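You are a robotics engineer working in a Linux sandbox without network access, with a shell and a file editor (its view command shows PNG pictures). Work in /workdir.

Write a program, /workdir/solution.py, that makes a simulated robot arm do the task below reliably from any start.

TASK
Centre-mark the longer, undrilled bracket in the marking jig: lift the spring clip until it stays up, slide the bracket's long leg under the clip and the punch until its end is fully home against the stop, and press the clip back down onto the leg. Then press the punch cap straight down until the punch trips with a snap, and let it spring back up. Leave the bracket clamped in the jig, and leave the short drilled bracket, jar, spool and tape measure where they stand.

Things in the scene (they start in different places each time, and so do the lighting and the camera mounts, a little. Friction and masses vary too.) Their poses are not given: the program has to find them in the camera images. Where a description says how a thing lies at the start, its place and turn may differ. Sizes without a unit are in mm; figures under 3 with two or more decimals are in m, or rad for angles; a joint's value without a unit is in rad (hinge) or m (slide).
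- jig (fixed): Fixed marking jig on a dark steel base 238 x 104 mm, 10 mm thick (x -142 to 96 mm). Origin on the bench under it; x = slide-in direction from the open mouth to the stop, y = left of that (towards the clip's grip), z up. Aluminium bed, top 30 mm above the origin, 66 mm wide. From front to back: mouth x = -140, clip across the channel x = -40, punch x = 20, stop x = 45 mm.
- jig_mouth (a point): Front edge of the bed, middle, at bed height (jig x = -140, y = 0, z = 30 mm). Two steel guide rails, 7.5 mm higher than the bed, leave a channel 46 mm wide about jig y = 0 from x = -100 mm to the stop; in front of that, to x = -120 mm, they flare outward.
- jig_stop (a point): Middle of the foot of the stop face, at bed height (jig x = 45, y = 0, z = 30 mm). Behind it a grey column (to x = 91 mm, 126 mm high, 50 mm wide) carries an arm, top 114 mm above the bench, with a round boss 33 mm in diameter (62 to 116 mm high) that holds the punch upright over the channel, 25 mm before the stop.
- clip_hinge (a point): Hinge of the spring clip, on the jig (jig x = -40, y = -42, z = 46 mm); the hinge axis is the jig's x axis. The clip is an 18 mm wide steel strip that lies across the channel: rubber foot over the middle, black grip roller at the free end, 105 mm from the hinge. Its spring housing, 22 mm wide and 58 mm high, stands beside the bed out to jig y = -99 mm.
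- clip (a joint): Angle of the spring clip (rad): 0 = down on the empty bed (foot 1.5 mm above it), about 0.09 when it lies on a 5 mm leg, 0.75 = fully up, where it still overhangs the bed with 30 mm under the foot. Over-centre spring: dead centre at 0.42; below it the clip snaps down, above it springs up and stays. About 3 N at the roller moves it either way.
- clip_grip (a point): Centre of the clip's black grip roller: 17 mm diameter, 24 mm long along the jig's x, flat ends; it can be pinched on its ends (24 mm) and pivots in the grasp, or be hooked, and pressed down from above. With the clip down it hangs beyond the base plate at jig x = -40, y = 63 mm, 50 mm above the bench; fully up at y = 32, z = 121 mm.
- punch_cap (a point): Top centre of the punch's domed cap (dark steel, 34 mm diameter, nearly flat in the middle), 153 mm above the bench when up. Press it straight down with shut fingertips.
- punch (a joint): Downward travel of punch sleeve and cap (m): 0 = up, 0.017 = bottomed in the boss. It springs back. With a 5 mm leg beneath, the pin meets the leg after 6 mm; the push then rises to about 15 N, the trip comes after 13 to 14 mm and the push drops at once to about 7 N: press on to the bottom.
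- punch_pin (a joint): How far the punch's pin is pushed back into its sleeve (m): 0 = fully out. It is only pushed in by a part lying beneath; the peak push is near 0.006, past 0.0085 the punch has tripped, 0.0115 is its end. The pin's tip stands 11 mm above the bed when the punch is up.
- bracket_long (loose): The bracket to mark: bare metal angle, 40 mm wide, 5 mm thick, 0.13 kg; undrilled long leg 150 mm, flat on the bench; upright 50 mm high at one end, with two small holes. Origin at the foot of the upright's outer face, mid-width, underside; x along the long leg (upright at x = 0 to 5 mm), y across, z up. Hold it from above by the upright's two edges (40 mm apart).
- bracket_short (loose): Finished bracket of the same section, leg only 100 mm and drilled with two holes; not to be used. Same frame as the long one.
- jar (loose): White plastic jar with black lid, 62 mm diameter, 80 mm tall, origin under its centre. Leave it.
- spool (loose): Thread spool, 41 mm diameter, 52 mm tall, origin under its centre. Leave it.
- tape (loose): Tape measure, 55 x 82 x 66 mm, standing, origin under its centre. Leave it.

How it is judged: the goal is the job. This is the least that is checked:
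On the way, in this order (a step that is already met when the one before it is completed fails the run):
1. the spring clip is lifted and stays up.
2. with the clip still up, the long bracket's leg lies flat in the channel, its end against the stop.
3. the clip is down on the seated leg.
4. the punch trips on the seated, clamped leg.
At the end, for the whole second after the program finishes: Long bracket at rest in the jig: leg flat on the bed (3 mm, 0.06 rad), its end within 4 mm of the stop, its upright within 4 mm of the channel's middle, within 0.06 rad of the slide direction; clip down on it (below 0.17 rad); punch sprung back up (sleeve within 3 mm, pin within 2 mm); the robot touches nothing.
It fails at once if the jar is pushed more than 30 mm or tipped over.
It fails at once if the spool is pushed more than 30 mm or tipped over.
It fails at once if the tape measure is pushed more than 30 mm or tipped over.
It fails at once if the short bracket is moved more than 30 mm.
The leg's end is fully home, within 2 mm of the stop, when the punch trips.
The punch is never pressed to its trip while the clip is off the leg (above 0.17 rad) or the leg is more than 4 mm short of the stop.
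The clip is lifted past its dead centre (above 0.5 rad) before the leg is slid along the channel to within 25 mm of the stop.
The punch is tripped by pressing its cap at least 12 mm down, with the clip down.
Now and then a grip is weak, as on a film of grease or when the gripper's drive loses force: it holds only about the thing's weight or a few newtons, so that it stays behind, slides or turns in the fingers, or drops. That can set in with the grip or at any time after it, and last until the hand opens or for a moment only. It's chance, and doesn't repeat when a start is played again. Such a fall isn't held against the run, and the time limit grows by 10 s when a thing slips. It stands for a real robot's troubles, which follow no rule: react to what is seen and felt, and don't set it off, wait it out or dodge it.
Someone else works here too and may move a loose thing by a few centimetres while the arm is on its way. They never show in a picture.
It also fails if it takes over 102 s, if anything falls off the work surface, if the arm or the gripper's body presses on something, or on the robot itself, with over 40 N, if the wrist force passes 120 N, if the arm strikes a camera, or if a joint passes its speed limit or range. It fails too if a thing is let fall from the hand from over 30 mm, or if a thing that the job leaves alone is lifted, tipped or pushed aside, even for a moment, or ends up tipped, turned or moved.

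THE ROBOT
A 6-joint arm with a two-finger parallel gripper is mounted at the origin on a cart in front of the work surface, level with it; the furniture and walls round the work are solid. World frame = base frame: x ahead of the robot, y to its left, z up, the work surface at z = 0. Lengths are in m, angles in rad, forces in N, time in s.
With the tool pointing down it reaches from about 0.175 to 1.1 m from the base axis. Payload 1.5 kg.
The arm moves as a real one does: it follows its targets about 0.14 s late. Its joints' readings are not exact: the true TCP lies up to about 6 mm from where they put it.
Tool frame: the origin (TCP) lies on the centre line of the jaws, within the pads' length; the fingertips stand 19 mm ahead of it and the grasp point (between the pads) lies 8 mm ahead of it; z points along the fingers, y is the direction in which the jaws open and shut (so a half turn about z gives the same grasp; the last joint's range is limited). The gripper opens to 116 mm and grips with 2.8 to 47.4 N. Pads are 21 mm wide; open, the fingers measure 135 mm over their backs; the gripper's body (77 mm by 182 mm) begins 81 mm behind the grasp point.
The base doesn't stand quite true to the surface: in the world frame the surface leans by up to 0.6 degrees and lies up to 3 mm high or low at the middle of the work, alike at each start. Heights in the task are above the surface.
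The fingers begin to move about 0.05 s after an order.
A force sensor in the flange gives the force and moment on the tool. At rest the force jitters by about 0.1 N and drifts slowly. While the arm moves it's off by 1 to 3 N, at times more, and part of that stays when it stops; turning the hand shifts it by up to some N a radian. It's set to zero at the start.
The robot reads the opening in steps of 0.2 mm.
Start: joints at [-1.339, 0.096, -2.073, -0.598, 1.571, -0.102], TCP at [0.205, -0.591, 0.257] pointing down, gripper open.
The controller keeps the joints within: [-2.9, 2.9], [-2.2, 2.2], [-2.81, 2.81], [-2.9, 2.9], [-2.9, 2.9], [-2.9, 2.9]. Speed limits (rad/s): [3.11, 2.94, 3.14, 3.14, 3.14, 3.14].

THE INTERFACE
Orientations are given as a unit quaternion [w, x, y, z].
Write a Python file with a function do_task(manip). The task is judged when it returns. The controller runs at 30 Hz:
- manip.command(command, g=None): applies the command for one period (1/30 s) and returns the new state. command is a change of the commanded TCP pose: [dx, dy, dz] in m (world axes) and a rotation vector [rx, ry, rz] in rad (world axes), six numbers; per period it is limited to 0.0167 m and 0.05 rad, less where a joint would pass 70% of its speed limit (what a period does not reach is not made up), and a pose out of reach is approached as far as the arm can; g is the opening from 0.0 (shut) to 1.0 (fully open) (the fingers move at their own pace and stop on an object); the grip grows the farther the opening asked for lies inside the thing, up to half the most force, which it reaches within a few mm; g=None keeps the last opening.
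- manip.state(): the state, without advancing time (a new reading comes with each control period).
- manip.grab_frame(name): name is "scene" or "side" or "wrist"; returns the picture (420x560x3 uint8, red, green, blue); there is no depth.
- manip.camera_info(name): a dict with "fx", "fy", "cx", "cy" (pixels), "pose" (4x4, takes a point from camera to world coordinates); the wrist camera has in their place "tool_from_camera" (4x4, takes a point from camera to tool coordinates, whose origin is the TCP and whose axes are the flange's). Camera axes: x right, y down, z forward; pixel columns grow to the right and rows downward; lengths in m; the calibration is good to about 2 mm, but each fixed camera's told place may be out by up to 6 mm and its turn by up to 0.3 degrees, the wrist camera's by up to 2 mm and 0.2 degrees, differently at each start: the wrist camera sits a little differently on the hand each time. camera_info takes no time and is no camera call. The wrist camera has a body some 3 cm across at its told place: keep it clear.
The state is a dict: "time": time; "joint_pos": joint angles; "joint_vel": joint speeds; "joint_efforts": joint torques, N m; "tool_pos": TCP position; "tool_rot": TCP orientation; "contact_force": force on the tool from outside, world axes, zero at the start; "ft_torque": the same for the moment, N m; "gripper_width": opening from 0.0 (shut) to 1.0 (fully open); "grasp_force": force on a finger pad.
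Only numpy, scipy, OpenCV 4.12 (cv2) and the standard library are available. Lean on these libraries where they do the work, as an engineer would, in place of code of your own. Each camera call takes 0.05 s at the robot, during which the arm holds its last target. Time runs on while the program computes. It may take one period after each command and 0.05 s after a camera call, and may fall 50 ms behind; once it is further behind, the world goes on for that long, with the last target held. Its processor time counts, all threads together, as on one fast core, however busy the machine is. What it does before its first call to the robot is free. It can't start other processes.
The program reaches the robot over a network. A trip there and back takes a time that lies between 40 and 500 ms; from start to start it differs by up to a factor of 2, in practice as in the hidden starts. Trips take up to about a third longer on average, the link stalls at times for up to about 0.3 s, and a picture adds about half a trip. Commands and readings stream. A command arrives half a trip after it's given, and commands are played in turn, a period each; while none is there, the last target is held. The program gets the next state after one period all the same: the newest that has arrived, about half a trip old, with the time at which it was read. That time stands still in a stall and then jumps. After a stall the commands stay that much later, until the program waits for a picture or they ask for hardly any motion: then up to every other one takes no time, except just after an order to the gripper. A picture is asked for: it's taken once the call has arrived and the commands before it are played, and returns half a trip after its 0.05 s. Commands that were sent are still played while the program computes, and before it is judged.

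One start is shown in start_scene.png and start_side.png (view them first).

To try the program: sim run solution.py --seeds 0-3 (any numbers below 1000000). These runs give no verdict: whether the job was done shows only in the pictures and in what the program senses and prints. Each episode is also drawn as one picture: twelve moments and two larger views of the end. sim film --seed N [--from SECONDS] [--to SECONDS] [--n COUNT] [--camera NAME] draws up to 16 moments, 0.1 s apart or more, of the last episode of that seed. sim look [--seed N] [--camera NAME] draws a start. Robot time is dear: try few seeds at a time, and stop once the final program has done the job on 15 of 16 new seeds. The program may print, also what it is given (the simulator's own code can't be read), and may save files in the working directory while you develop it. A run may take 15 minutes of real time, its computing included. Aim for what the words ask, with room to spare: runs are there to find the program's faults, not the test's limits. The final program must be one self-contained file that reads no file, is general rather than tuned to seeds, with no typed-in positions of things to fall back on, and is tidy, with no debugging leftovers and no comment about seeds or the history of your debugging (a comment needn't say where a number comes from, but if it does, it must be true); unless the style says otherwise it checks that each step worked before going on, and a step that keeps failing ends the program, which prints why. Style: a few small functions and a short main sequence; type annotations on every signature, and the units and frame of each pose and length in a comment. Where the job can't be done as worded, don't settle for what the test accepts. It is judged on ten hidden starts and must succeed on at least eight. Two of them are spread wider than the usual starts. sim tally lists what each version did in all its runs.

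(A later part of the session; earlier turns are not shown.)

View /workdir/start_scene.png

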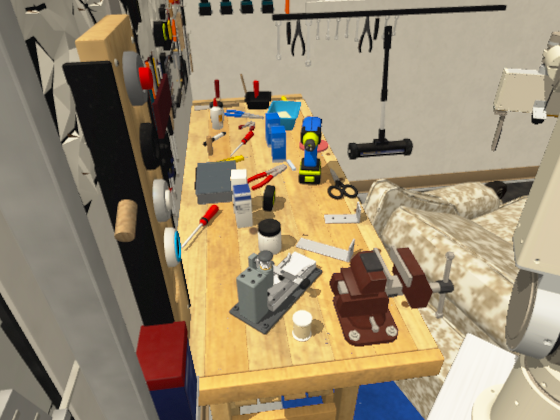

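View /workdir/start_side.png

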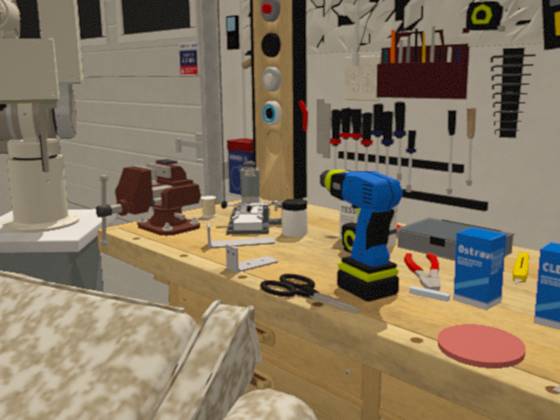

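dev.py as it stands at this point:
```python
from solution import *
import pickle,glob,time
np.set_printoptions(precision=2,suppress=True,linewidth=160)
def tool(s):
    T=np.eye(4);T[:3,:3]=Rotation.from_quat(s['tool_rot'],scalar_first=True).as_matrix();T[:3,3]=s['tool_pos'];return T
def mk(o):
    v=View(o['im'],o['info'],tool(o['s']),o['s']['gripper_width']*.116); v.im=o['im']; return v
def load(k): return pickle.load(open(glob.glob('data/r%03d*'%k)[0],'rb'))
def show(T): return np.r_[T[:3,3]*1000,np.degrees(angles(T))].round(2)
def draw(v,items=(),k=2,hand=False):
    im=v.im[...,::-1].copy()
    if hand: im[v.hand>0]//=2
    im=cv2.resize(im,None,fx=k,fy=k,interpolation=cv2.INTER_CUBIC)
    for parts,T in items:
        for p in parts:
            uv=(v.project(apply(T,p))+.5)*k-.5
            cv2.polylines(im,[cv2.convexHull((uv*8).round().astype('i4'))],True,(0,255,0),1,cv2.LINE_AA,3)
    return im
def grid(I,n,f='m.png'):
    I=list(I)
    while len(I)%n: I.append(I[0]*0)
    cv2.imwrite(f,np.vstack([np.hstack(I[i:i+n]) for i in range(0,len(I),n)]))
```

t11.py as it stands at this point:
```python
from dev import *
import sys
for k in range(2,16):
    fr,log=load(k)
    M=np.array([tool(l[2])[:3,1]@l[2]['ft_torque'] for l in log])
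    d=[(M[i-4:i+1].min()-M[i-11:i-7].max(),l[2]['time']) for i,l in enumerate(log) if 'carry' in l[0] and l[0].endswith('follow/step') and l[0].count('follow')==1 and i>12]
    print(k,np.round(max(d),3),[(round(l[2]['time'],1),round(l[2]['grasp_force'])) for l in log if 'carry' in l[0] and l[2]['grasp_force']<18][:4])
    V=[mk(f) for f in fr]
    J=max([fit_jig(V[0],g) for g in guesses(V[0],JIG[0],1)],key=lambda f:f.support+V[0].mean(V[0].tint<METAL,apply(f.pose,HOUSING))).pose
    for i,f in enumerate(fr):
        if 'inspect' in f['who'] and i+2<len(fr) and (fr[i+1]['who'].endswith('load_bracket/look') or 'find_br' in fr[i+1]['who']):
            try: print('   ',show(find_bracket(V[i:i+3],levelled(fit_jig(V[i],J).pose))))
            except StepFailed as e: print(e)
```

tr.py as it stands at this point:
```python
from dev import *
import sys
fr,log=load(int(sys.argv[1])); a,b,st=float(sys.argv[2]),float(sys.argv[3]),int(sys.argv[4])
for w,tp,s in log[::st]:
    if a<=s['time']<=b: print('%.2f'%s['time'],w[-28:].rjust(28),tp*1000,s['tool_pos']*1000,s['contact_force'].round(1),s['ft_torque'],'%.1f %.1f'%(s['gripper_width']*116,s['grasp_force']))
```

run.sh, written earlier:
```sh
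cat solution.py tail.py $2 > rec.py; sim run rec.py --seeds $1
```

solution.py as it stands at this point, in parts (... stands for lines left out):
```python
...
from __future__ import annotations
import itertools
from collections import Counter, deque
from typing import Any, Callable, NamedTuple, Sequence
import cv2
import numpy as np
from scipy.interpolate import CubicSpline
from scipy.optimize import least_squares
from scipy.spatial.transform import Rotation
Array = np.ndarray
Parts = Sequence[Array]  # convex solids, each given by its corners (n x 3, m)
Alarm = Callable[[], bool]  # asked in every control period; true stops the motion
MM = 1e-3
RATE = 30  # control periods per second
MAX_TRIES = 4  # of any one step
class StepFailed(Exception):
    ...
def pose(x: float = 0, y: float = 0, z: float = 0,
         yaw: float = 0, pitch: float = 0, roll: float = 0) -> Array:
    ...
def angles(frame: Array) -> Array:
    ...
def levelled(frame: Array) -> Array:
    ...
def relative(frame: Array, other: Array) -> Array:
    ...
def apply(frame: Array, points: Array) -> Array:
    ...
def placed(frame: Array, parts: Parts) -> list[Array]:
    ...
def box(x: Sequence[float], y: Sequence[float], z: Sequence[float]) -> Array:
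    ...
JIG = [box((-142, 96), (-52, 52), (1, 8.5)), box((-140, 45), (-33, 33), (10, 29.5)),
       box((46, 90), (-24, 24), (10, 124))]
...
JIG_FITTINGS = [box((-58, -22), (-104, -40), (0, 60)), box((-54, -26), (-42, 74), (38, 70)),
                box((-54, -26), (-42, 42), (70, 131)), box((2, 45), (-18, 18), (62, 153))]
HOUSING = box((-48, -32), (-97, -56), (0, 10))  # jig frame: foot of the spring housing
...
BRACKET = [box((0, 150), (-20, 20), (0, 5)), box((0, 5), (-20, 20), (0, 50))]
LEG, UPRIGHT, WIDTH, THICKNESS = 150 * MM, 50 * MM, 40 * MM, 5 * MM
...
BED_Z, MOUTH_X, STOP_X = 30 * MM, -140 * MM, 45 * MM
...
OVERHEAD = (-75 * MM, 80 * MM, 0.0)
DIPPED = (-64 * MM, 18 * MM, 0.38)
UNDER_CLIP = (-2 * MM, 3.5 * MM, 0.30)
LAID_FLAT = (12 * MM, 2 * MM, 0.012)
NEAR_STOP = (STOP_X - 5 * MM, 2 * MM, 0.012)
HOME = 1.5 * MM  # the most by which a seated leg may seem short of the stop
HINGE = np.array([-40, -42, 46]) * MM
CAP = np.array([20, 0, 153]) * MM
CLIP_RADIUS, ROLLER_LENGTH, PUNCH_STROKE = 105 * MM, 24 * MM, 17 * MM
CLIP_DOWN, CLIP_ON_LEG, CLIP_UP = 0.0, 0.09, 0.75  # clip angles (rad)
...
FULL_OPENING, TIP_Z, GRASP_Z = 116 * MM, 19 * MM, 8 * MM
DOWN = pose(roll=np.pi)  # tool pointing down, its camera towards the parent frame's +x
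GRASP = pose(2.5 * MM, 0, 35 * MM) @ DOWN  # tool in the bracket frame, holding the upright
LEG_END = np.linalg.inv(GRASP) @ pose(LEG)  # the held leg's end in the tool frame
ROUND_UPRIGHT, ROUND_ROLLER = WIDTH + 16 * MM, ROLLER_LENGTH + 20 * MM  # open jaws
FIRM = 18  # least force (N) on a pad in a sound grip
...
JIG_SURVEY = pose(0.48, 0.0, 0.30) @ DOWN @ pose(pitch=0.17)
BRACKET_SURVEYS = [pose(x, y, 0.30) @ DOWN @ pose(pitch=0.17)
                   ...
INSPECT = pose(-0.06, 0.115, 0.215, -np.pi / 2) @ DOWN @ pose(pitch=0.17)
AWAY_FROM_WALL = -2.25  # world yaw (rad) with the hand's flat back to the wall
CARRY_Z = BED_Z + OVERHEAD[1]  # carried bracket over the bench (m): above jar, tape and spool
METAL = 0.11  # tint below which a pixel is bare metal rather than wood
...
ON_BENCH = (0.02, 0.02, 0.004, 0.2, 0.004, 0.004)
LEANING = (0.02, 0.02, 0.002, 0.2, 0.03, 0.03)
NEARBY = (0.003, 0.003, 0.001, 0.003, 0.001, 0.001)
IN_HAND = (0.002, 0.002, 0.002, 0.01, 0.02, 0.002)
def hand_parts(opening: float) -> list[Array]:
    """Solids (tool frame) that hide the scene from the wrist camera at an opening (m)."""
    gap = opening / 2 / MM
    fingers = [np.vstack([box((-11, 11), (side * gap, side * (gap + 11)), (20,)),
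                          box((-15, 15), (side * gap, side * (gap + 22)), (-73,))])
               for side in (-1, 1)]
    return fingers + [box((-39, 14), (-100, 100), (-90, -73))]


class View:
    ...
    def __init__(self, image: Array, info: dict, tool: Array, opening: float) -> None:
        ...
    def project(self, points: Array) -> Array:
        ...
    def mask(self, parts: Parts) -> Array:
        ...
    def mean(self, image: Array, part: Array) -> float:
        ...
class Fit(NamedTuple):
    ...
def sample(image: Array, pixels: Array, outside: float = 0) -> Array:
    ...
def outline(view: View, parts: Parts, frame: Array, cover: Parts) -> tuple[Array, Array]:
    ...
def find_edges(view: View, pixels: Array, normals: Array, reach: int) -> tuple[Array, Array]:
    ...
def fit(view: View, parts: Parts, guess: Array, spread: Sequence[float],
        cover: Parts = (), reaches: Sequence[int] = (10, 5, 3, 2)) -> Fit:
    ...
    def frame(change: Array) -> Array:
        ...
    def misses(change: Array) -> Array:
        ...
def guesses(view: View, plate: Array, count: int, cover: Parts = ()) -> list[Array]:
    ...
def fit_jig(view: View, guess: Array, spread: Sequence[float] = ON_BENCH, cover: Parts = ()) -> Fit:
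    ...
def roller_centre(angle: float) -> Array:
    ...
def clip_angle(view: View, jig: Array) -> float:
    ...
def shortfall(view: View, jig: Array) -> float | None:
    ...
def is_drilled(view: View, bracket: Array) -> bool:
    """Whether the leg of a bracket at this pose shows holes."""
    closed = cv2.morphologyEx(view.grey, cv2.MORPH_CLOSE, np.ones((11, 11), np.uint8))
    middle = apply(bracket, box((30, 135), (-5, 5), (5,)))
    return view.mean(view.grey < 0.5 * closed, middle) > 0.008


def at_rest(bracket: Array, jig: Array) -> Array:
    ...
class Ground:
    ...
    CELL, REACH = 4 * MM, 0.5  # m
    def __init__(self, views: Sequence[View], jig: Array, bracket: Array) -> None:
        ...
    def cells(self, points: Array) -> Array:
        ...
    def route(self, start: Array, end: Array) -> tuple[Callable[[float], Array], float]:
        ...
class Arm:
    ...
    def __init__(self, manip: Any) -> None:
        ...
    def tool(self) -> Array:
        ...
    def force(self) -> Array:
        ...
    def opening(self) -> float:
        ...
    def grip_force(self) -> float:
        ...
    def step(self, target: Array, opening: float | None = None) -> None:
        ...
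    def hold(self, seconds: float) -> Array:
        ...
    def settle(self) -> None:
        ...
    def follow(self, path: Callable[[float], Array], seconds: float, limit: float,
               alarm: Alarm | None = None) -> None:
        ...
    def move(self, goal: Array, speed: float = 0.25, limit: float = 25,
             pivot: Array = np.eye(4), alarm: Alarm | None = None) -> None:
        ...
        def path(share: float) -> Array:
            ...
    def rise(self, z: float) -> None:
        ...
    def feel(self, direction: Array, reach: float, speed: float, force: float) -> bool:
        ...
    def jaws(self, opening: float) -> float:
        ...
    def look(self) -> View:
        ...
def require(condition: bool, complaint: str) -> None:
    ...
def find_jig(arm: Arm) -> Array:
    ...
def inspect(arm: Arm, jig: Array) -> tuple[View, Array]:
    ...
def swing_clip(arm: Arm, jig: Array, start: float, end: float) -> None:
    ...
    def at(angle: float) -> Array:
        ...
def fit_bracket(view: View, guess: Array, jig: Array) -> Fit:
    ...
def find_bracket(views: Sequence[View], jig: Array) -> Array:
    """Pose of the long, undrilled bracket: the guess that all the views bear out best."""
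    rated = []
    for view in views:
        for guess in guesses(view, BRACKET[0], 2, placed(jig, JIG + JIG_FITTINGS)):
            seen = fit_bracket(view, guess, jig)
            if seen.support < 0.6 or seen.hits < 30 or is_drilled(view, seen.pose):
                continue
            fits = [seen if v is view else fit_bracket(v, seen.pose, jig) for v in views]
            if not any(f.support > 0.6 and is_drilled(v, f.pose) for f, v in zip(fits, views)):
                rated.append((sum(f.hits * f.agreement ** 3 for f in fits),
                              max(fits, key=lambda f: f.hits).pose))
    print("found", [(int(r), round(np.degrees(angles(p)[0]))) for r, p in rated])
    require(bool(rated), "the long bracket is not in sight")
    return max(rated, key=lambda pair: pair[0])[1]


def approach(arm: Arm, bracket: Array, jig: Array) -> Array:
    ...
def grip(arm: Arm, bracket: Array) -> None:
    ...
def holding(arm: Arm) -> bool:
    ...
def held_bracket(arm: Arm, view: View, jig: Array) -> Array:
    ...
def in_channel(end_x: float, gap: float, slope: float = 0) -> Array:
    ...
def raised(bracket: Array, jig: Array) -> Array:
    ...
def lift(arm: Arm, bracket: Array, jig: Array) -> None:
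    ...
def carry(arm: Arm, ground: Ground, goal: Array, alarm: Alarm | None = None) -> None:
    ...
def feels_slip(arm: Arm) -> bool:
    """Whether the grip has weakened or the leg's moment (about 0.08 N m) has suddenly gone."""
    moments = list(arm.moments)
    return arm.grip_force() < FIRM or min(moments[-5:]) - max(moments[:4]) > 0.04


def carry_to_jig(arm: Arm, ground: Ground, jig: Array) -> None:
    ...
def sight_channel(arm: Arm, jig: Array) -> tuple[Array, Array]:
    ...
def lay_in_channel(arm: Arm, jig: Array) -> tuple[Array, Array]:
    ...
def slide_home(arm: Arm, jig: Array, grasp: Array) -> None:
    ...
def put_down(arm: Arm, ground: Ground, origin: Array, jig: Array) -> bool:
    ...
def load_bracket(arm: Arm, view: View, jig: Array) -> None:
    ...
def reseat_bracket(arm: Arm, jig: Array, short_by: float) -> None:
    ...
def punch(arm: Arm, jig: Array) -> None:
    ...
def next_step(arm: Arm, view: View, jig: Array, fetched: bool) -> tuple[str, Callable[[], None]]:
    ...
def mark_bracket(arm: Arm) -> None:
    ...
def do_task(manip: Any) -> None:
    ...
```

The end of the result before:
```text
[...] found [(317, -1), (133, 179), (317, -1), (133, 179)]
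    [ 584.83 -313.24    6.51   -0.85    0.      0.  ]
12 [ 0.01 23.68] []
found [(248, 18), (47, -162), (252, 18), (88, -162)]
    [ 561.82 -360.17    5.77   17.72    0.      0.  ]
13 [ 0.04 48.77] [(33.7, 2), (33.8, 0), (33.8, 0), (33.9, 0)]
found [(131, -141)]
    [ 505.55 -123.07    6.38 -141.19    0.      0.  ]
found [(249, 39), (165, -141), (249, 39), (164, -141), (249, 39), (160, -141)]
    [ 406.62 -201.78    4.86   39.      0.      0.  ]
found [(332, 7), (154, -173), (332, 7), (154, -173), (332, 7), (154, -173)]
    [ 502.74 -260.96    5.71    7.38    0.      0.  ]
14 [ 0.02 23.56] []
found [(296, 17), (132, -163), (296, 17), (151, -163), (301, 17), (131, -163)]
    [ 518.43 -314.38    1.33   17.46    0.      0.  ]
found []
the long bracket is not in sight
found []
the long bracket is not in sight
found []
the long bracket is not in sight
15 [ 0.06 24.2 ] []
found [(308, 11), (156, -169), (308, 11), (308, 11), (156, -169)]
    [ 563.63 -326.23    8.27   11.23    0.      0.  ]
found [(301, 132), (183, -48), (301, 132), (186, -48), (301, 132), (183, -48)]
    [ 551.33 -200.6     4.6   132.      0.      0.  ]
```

```bash
cd /workdir; cat > t12.py <<'E'
from dev import *
I=[]
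for k in (5,13):
    fr,log=load(k);V=[mk(f) for f in fr]
    J=max([fit_jig(V[0],g) for g in guesses(V[0],JIG[0],1)],key=lambda f:f.support+V[0].mean(V[0].tint<METAL,apply(f.pose,HOUSING))).pose
    J=levelled(fit_jig(V[2],J).pose)
    for v in V[2:5]:
        it=[]
        for g in guesses(v,BRACKET[0],2,placed(J,JIG+JIG_FITTINGS)):
            s=fit_bracket(v,g,J);print(k,show(s.pose),s.hits,round(s.support,2),round(s.agreement,2),is_drilled(v,s.pose));it.append((BRACKET,s.pose))
        print();I.append(draw(v,it,1,True))
grid(I,3)
E
python3 t12.py
```

View /workdir/m.png

```text
5 [ 415.04 -207.07    2.09   30.75    0.      0.  ] 130 0.96 0.96 False
5 [ 544.25 -130.72    0.42 -149.23    0.      0.  ] 113 0.82 0.9 False
5 [ 373.91 -232.05    0.94   30.81    0.      0.  ] 60 0.43 0.58 True
5 [ 492.33 -161.36    1.   -149.14    0.      0.  ] 51 0.37 0.48 True

5 [ 414.93 -208.03    3.82   31.16    0.      0.  ] 82 1.0 1.0 True
5 [ 540.27 -132.26    3.05 -148.93    0.      0.  ] 77 0.97 0.97 True
5 [ 543.72 -394.55    1.95   51.43    0.      0.  ] 52 0.42 0.44 True
5 [ 645.74 -266.69    1.81 -128.58    0.      0.  ] 60 0.47 0.48 True

5 [ 413.23 -205.58   -3.15   31.1     0.      0.  ] 75 1.0 1.0 False
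5 [ 537.32 -130.87   -2.77 -148.87    0.      0.  ] 64 0.83 0.85 False
5 [ 544.79 -389.38    4.97   51.3     0.      0.  ] 54 0.48 0.49 True
5 [ 638.48 -272.42    4.97 -128.7     0.      0.  ] 54 0.45 0.45 True

13 [ 407.53 -202.05    5.75   38.94    0.      0.  ] 125 0.98 0.98 False
13 [ 505.55 -123.07    6.38 -141.19    0.      0.  ] 93 0.76 0.96 False
13 [ 530.02 -412.68    3.09   32.96    0.      0.  ] 58 0.5 0.53 True
13 [ 663.21 -326.36    3.   -147.03    0.      0.  ] 60 0.41 0.45 True

13 [ 545.9  -401.52    2.5    33.19    0.      0.  ] 80 0.67 0.67 True
13 [ 659.2  -327.2     3.17 -146.88    0.      0.  ] 55 0.44 0.45 True
13 [ 406.38 -202.51    5.88   39.11    0.      0.  ] 60 1.0 1.0 True
13 [ 522.43 -108.16    5.94 -140.9     0.      0.  ] 71 0.9 0.9 True

13 [ 403.52 -199.82   -0.55   39.09    0.      0.  ] 66 1.0 1.0 False
13 [ 516.03 -108.8    -0.05 -140.98    0.      0.  ] 56 0.67 0.69 False
13 [ 543.46 -398.38    8.91   33.15    0.      0.  ] 67 0.64 0.64 True
13 [ 666.53 -317.98    9.07 -146.85    0.      0.  ] 60 0.55 0.55 True
```

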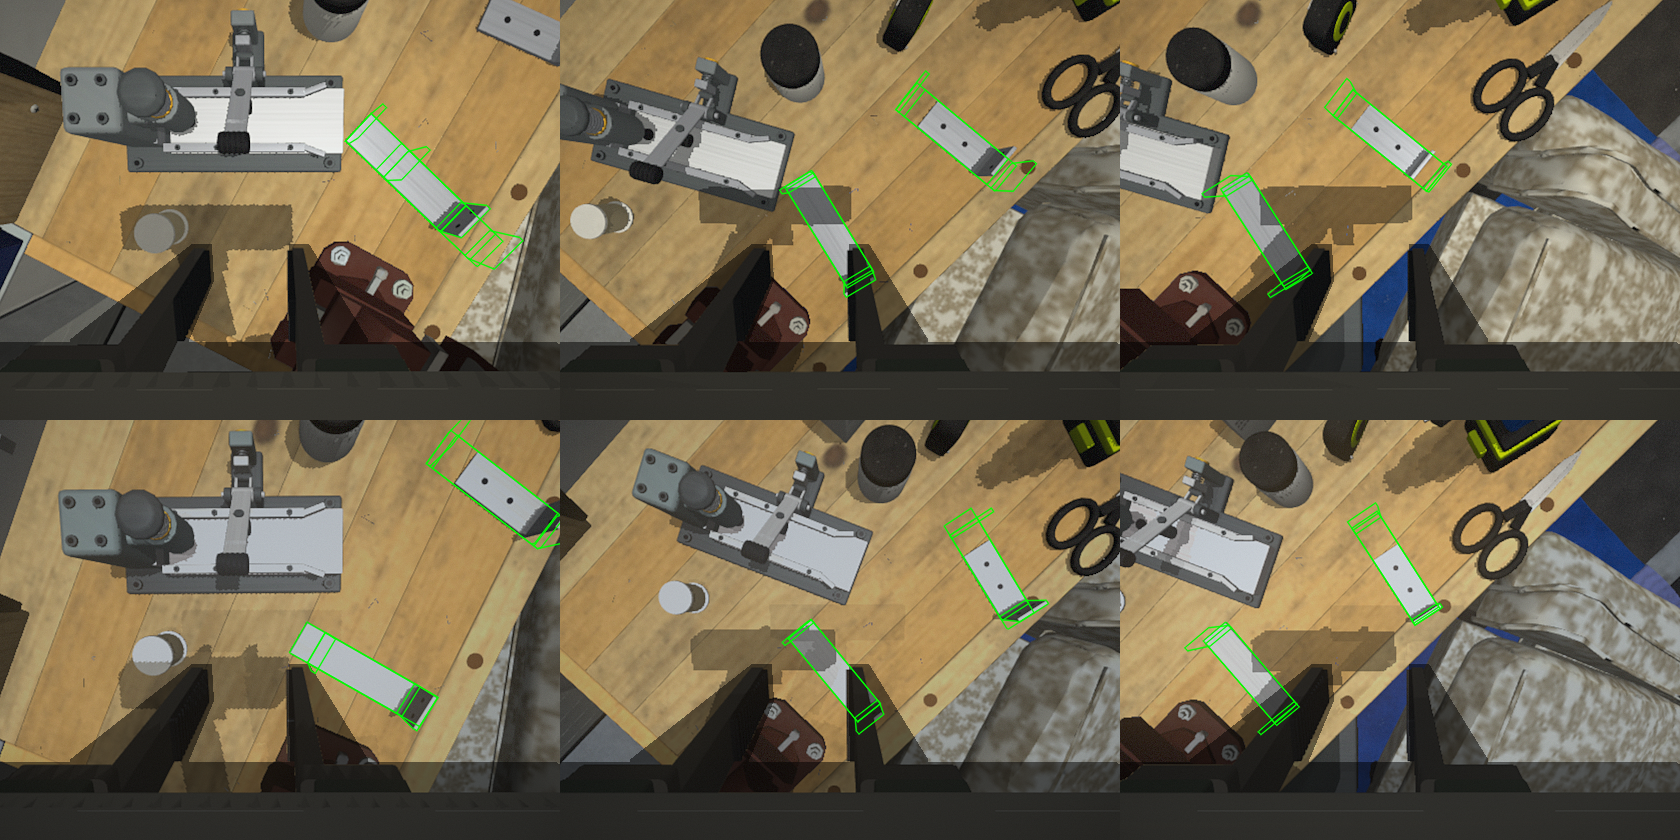

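```bash
cd /workdir; python3 - <<'E'
s=open('solution.py').read()
def rep(a,b):
    global s
    assert s.count(a)==1,a
    s=s.replace(a,b)
rep("    gap = opening / 2 / MM\n","    gap = opening / 2 / MM - 3  # mm, with room for the camera's misalignment\n")
rep("(gap + 11)","(gap + 15)");rep("(gap + 22)","(gap + 22)")
rep("view.grey < 0.5 * closed","view.grey < 0.42 * closed")
rep('''            if not any(f.support > 0.6 and is_drilled(v, f.pose) for f, v in zip(fits, views)):
                rated.append((sum(f.hits * f.agreement ** 3 for f in fits),
                              max(fits, key=lambda f: f.hits).pose))
''','''            marks = [f.hits * f.agreement ** 3 * (not is_drilled(v, f.pose))
                     for f, v in zip(fits, views)]
            latest = [f for f, mark in zip(fits, marks) if mark >= 0.7 * max(marks)][-1]
            rated.append((sum(marks), latest.pose))
''')
rep("max(moments[:4]) > 0.04","max(moments[:4]) > 0.05")
open('solution.py','w').write(s)
E
OMP_NUM_THREADS=1 python3 t11.py | grep -v '^[0-9]'; python3 t12.py | awk '{print $1,$(NF-3),$(NF-2),$NF}' | paste -sd' '; python3 tr.py 13 48.3 49.6 2
```

```text
found [(65, 166), (110, -14), (64, -46), (118, 167), (273, -13), (101, 167), (203, -13)]
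    [ 503.93 -255.59    6.02  -13.17    0.      0.  ]
found [(282, 33), (138, -147), (282, 33), (138, -147)]
    [ 614.38 -287.83    3.31   32.83    0.      0.  ]
found [(305, -1), (184, 179), (305, -1), (183, 179)]
    [ 599.41 -322.54    7.22   -0.78    0.      0.  ]
found [(262, 31), (202, -149), (262, 31), (190, -149), (262, 31), (185, -149)]
    [ 415.04 -207.07    2.09   30.75    0.      0.  ]
found [(343, 20), (130, -160), (343, 20), (135, -160), (343, 20), (127, -160)]
    [ 556.83 -367.79    7.56   20.07    0.      0.  ]
found [(273, 18), (84, -162), (273, 18), (84, -162)]
    [ 560.23 -359.59    5.33   17.75    0.      0.  ]
found [(235, 15), (82, -165), (235, 15), (79, -165)]
    [ 564.01 -361.4     5.63   15.18    0.      0.  ]
found [(189, 171), (351, -8), (95, 171), (53, -9), (348, -8), (142, 171), (348, -8)]
    [ 510.33 -184.48    5.61   -8.25    0.      0.  ]
found [(188, 171), (355, -8), (90, 171), (190, 171), (355, -8), (192, 171), (355, -8)]
    [ 511.24 -185.89    5.68   -8.36    0.      0.  ]
found [(186, 171), (328, -9), (91, 171), (176, 171), (328, -9), (176, 171), (331, -9)]
    [ 512.31 -185.9     5.68   -8.54    0.      0.  ]
found [(274, 21), (218, -159), (274, 21), (218, -159)]
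    [ 630.99 -291.42    5.6    20.57    0.      0.  ]
found [(305, 105), (302, 105), (112, -78), (302, 105), (120, -78)]
    [ 604.29 -161.64    0.47  104.56  -12.47   -0.29]
found [(294, 21), (162, -159), (292, 21), (162, -159)]
    [ 630.88 -291.28    5.54   20.59    0.      0.  ]
found [(317, -1), (133, 179), (317, -1), (133, 179)]
    [ 583.17 -313.52    5.98   -0.79    0.      0.  ]
found [(248, 18), (47, -162), (252, 18), (88, -162)]
    [ 559.77 -359.91    6.54   17.84    0.      0.  ]
found [(242, 39), (132, -141), (250, 39), (167, -141), (250, 39), (165, -141)]
    [ 407.21 -202.31    5.44   38.96    0.      0.  ]
found [(244, 39), (159, -141), (244, 39), (159, -141), (244, 39), (156, -141)]
    [ 406.61 -201.78    4.86   39.      0.      0.  ]
found [(332, 8), (154, -172), (332, 8), (154, -172), (332, 8), (154, -172)]
    [ 501.43 -261.98    5.87    7.81    0.      0.  ]
found [(296, 18), (132, -162), (296, 18), (151, -163), (301, 18), (131, -162)]
    [ 517.38 -312.49    7.26   17.74    0.      0.  ]
found [(45, -168)]
    [ 529.56 -203.51    4.46 -167.68    0.      0.  ]
found [(44, -168)]
    [ 529.27 -202.85    4.89 -167.6     0.      0.  ]
found [(45, -168)]
    [ 530.06 -203.49    5.12 -167.68    0.      0.  ]
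found [(308, 11), (156, -169), (308, 11), (142, -169), (308, 11), (156, -169)]
    [ 563.13 -326.49    7.22   11.38    0.      0.  ]
found [(301, 132), (183, -48), (301, 132), (186, -48), (301, 132), (179, -48)]
    [ 550.51 -199.07    0.08  132.39    0.      0.  ]
5 130 0.96 False 5 113 0.82 False 5 60 0.43 False 5 51 0.37 False
48.34 rry_to_jig/carry/follow/step [ 497.34 -262.79  150.32] [ 477.31 -263.96  152.24] [-1.6 -1.1 -2.4] [0.03 0.01 0.04] 39.7 23.7
48.39 rry_to_jig/carry/follow/step [ 505.08 -262.82  150.32] [ 477.56 -264.11  152.  ] [-3.2 -1.2 -1.7] [0.01 0.09 0.04] 39.7 23.7
48.48 rry_to_jig/carry/follow/step [ 513.27 -262.85  150.32] [ 481.47 -264.87  151.98] [-3.5 -1.5 -1.8] [0.03 0.06 0.04] 39.7 23.7
48.54 rry_to_jig/carry/follow/step [ 521.65 -262.88  150.32] [ 487.61 -265.67  152.48] [-3.2 -2.  -2.1] [0.02 0.01 0.06] 39.7 23.7
48.61 rry_to_jig/carry/follow/step [ 529.96 -262.91  150.32] [ 495.25 -266.43  153.15] [-3.3 -1.9 -1.1] [ 0.01 -0.    0.07] 39.7 23.7
48.65 rry_to_jig/carry/follow/step [ 538.01 -262.94  150.32] [ 500.21 -266.69  153.37] [-3.8 -2.3 -1.7] [ 0.01 -0.01  0.08] 39.7 23.7
48.74 rry_to_jig/carry/follow/step [ 545.58 -262.97  150.32] [ 511.26 -266.85  153.36] [-2.7 -2.4 -0.6] [ 0.02 -0.01  0.07] 39.7 23.7
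48.80 rry_to_jig/carry/follow/step [ 552.49 -263.01  150.32] [ 518.47 -266.93  153.35] [-2.9 -2.8 -0.7] [ 0.01 -0.02  0.09] 39.7 23.7
48.86 rry_to_jig/carry/follow/step [ 558.58 -263.04  150.32] [ 525.66 -267.02  153.36] [-3.  -1.6 -1.7] [ 0.01 -0.03  0.09] 39.7 23.7
48.94 rry_to_jig/carry/follow/step [ 563.71 -263.07  150.32] [ 535.6  -267.16  153.4 ] [-3.2 -1.9 -1.5] [ 0.02 -0.04  0.08] 39.7 23.7
49.00 arry/follow/move/follow/step [ 561.26 -263.43  150.59] [ 542.13 -267.25  153.43] [-2.8 -1.8 -1.9] [ 0.02 -0.03  0.09] 39.7 23.7
49.08 arry/follow/move/follow/step [ 555.26 -264.3   151.24] [ 549.77 -267.36  153.48] [-2.6 -2.3 -0.5] [ 0.02 -0.05  0.08] 39.7 23.7
49.14 arry/follow/move/follow/step [ 547.74 -265.39  152.07] [ 555.37 -267.52  153.56] [-1.7 -1.8 -1.6] [ 0.01 -0.11  0.09] 39.7 23.7
49.21 arry/follow/move/follow/step [ 540.73 -266.41  152.84] [ 557.92 -267.75  153.75] [-1.4 -2.3 -1.7] [-0.   -0.15  0.08] 39.7 23.7
49.27 arry/follow/move/follow/step [ 536.25 -267.06  153.33] [ 557.85 -267.74  153.75] [-2.  -3.  -1.4] [-0.04 -0.06  0.08] 39.7 23.7
49.34 /carry_to_jig/look/hold/step [ 535.6  -267.16  153.4 ] [ 555.14 -266.8   153.71] [-1.8 -2.4 -1.6] [ 0.03 -0.12  0.07] 39.7 23.7
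49.41 /carry_to_jig/look/hold/step [ 535.6  -267.16  153.4 ] [ 549.02 -266.32  153.56] [-2.1 -2.1 -0.9] [ 0.02 -0.03  0.05] 39.7 23.7
49.48 /carry_to_jig/look/hold/step [ 535.6  -267.16  153.4 ] [ 542.6  -266.17  153.45] [-2.9 -1.8 -1.4] [0.01 0.03 0.07] 39.7 23.7
49.53 /carry_to_jig/look/hold/step [ 535.6  -267.16  153.4 ] [ 539.04 -266.32  153.64] [-3.3 -2.  -0.8] [0.01 0.04 0.08] 39.7 23.7
awk: cmd. line:1: (FILENAME=- FNR=5) fatal: attempt to access field -3
```

```bash
cd /workdir; python3 - <<'E'
s=open('solution.py').read()
def rep(a,b):
    global s
    assert s.count(a)==1,a
    s=s.replace(a,b)
rep('''    require(bool(rated), "the long bracket is not in sight")
    return max(rated, key=lambda pair: pair[0])[1]
''','''    mark, bracket = max(rated, key=lambda pair: pair[0], default=(0, None))
    require(mark > 70, "the long bracket is not in sight")
    return bracket
''')
open('solution.py','w').write(s)
E
(cat f_carry.py; echo "PHASE='swing_clip/follow';AT=24") > f_d.py;(cat f_carry.py; echo "PHASE='lay_in_channel';AT=68") > f_e.py
sh run.sh 16 f_b.py; sh run.sh 18 f_e.py; sh run.sh 19 f_d.py
```

```text
seed 16: ran (68.68 s, 1.52 s of it while the program computed)
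  peaks (forces smoothed over 0.04 s; joint_speed as a share of its limit): {'wrist_N': 26.59, 'joint_speed': 0.42}; upsets: ['bracket_long was moved 20 mm at 5.8 s']
  printed:
    4.5 clip 0.0
    4.5 lift the clip
    12.2 clip 0.73
    12.2 load the bracket
    16.1 found [(330, 18), (156, -162), (330, 18), (167, -162), (330, 18), (162, -162)]
    18.1 close 0.9951923076923077 0.9951923076923077 [ 518.81 -312.03    6.23] [17.84  0.    0.  ]
    21.2 held 1.0 1.0 [ 0.  -0.3 -1.1] [-0.04  0.22 -0.  ]
    22.5 held 0.98 1.0 [ 0.2 -0.4 -0.8] [-0.03  0.35 -0.  ]
    25.0 held 0.84 1.0 [ 0.3 -0.3 -0.9] [-0.13  0.09 -0.  ]
    26.4 held 0.83 1.0 [-0.6 -0.3 -2.7] [ 0.13 -0.05 -0.01]
    26.4 jig 0.97 [-1.18 -1.81 -1.03]
    27.8 *** let go
    28.9   the grip gave way
    32.0 channel 0.6 49.75
    32.0 clip 0.75
    32.0 reseat the bracket
    40.5 bed [-110.58   -1.09   30.81]
    42.7 stop [-106.26   -1.7    30.87]
    46.6 channel 0.33 -0.0
    46.6 clip 0.73
    46.6 close the clip
    54.1 channel 0.34 -0.0
    54.1 clip 0.03
    54.1 punch
    64.8 punch 15.553135417376236 True 17.687362412633355
    67.2 spring 7.054516554444639
    67.2 done: the bracket is marked and left clamped
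    /workdir/data/r016_914.pk
seed 16 drawn, picture: /workdir/pics/film_18_16.png
1 run
seed 18: ran (103.29 s, 3.85 s of it while the program computed)
  peaks (forces smoothed over 0.04 s; joint_speed as a share of its limit): {'wrist_N': 43.5, 'joint_speed': 0.42}; upsets: ['bracket_long was moved 35 mm at 16.8 s']
  printed:
    4.7 clip 0.0
    4.7 lift the clip
    12.0 clip 0.75
    12.0 load the bracket
    15.9 found [(148, 176), (278, -4), (148, 176), (278, -4)]
    17.9 close 0.010050251256281407 0.01904761904761905 [ 560.19 -397.28    4.58] [-13.62   0.     0.  ]
    17.9   the bracket is no longer where it was
    20.6 channel 0.01 66.0
    20.6 clip 0.73
    20.6 load the bracket
    23.9 found [(163, 176), (275, -4), (162, 176), (274, -4)]
    25.9 close 0.9902912621359223 0.9902912621359223 [ 588.01 -390.11    7.85] [-3.72  0.    0.  ]
    28.9 held 1.0 1.0 [-1.8 -0.6 -1.9] [0.24 3.8  0.  ]
    30.3   the bracket slipped in the fingers: gripping it anew
    31.4 close 0.9952153110047847 0.9952153110047847 [ 587.78 -390.57    7.67] [-3.33  0.    0.  ]
    34.5 held 1.0 1.0 [ 0.4 -0.9 -0.6] [0.16 0.24 0.  ]
    35.8 held 0.99 1.0 [ 0.4 -0.9 -0.8] [0.16 0.14 0.  ]
    38.7 held 0.64 1.0 [ 0.7 -0.9 -0.3] [ 0.17  0.37 -0.  ]
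    40.1 held 0.62 0.97 [ 0.3 -0.7 -0.7] [0.11 0.29 0.  ]
    40.1 jig 0.97 [-0.47 -2.09 -1.28]
    40.9 *** let go
    41.8   the grip gave way
    44.9 channel 0.02 37.0
    44.9 clip 0.73
    44.9 load the bracket
    48.7 found [(252, 88), (262, 88), (161, -91), (252, 88), (249, 88), (179, -91)]
    51.8 close 0.7864077669902912 0.9585798816568047 [ 553.43 -326.96   12.93] [88.47  0.    0.  ]
    54.8 held 0.75 0.99 [ 0.2 -0.9 -5. ] [ 0.68 -1.58 -0.01]
    56.0 held 0.8 1.0 [ 0.2 -1.  -4.5] [ 0.74 -1.16 -0.  ]
    57.1 alarm the grip gave way
    57.7 held 0.75 1.0 [ 0.2 -1.  -4. ] [ 0.71 -0.81 -0.  ]
    58.8 held 0.65 0.99 [-0.2 -0.7 -2.3] [0.46 0.62 0.  ]
    60.3 held 0.6 0.9 [-0.3 -0.3 -2. ] [0.23 0.81 0.  ]
    60.3 jig 0.98 [-2.69 -2.77 -1.02]
    64.5   the hand met resistance
    67.7 channel 0.59 36.25
    67.7 clip 0.73
    67.7 reseat the bracket
    75.6 bed [-110.66   -1.     30.87]
    77.5 stop [-106.65   -1.31   30.89]
    81.2 channel 0.5 -0.0
    81.2 clip 0.73
    81.2 close the clip
    88.6 channel 0.44 0.25
    88.6 clip 0.03
    88.6 punch
    99.4 punch 15.356141275879162 True 17.955624629956535
    101.8 spring 7.373159065263848
    101.8 done: the bracket is marked and left clamped
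    /workdir/data/r017_914.pk
seed 18 drawn, picture: /workdir/pics/film_19_18.png
1 run
seed 19: ran (67.83 s, 1.71 s of it while the program computed)
  peaks (forces smoothed over 0.04 s; joint_speed as a share of its limit): {'wrist_N': 21.03, 'joint_speed': 0.43}
  printed:
    4.5 clip 0.0
    4.5 lift the clip
    8.2 *** let go
    12.2 clip 0.03
    12.2 lift the clip
    19.9 clip 0.73
    19.9 load the bracket
    24.2 found [(270, 30), (151, -151), (270, 30), (149, -151), (272, 30), (107, -150)]
    26.2 close 0.9813084112149533 0.9813084112149533 [ 497.71 -249.58    4.97] [29.43  0.    0.  ]
    29.5 held 1.0 1.0 [-0.8  0.4 -1.3] [-0.19  0.46 -0.  ]
    30.8 held 1.0 1.0 [-0.8  0.4 -1.7] [-0.21  0.21 -0.01]
    32.9 held 1.0 1.0 [-0.5  0.4 -2. ] [-0.18 -0.3  -0.  ]
    34.3 held 0.99 1.0 [-1.5  0.5 -2.8] [-0.25  0.32 -0.  ]
    34.3 jig 0.95 [-2.48  0.07 -1.02]
    40.1 bed [-110.21   -0.99   30.16]
    42.6 stop [-105.32   -0.68   32.96]
    46.3 channel 0.37 -0.0
    46.3 clip 0.73
    46.3 close the clip
    53.5 channel 0.39 0.25
    53.5 clip 0.05
    53.5 punch
    64.0 punch 15.300505705697432 True 18.157998315413508
    66.4 spring 7.056179088150003
    66.4 done: the bracket is marked and left clamped
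    /workdir/data/r018_914.pk
seed 19 drawn, picture: /workdir/pics/film_20_19.png
1 run
```

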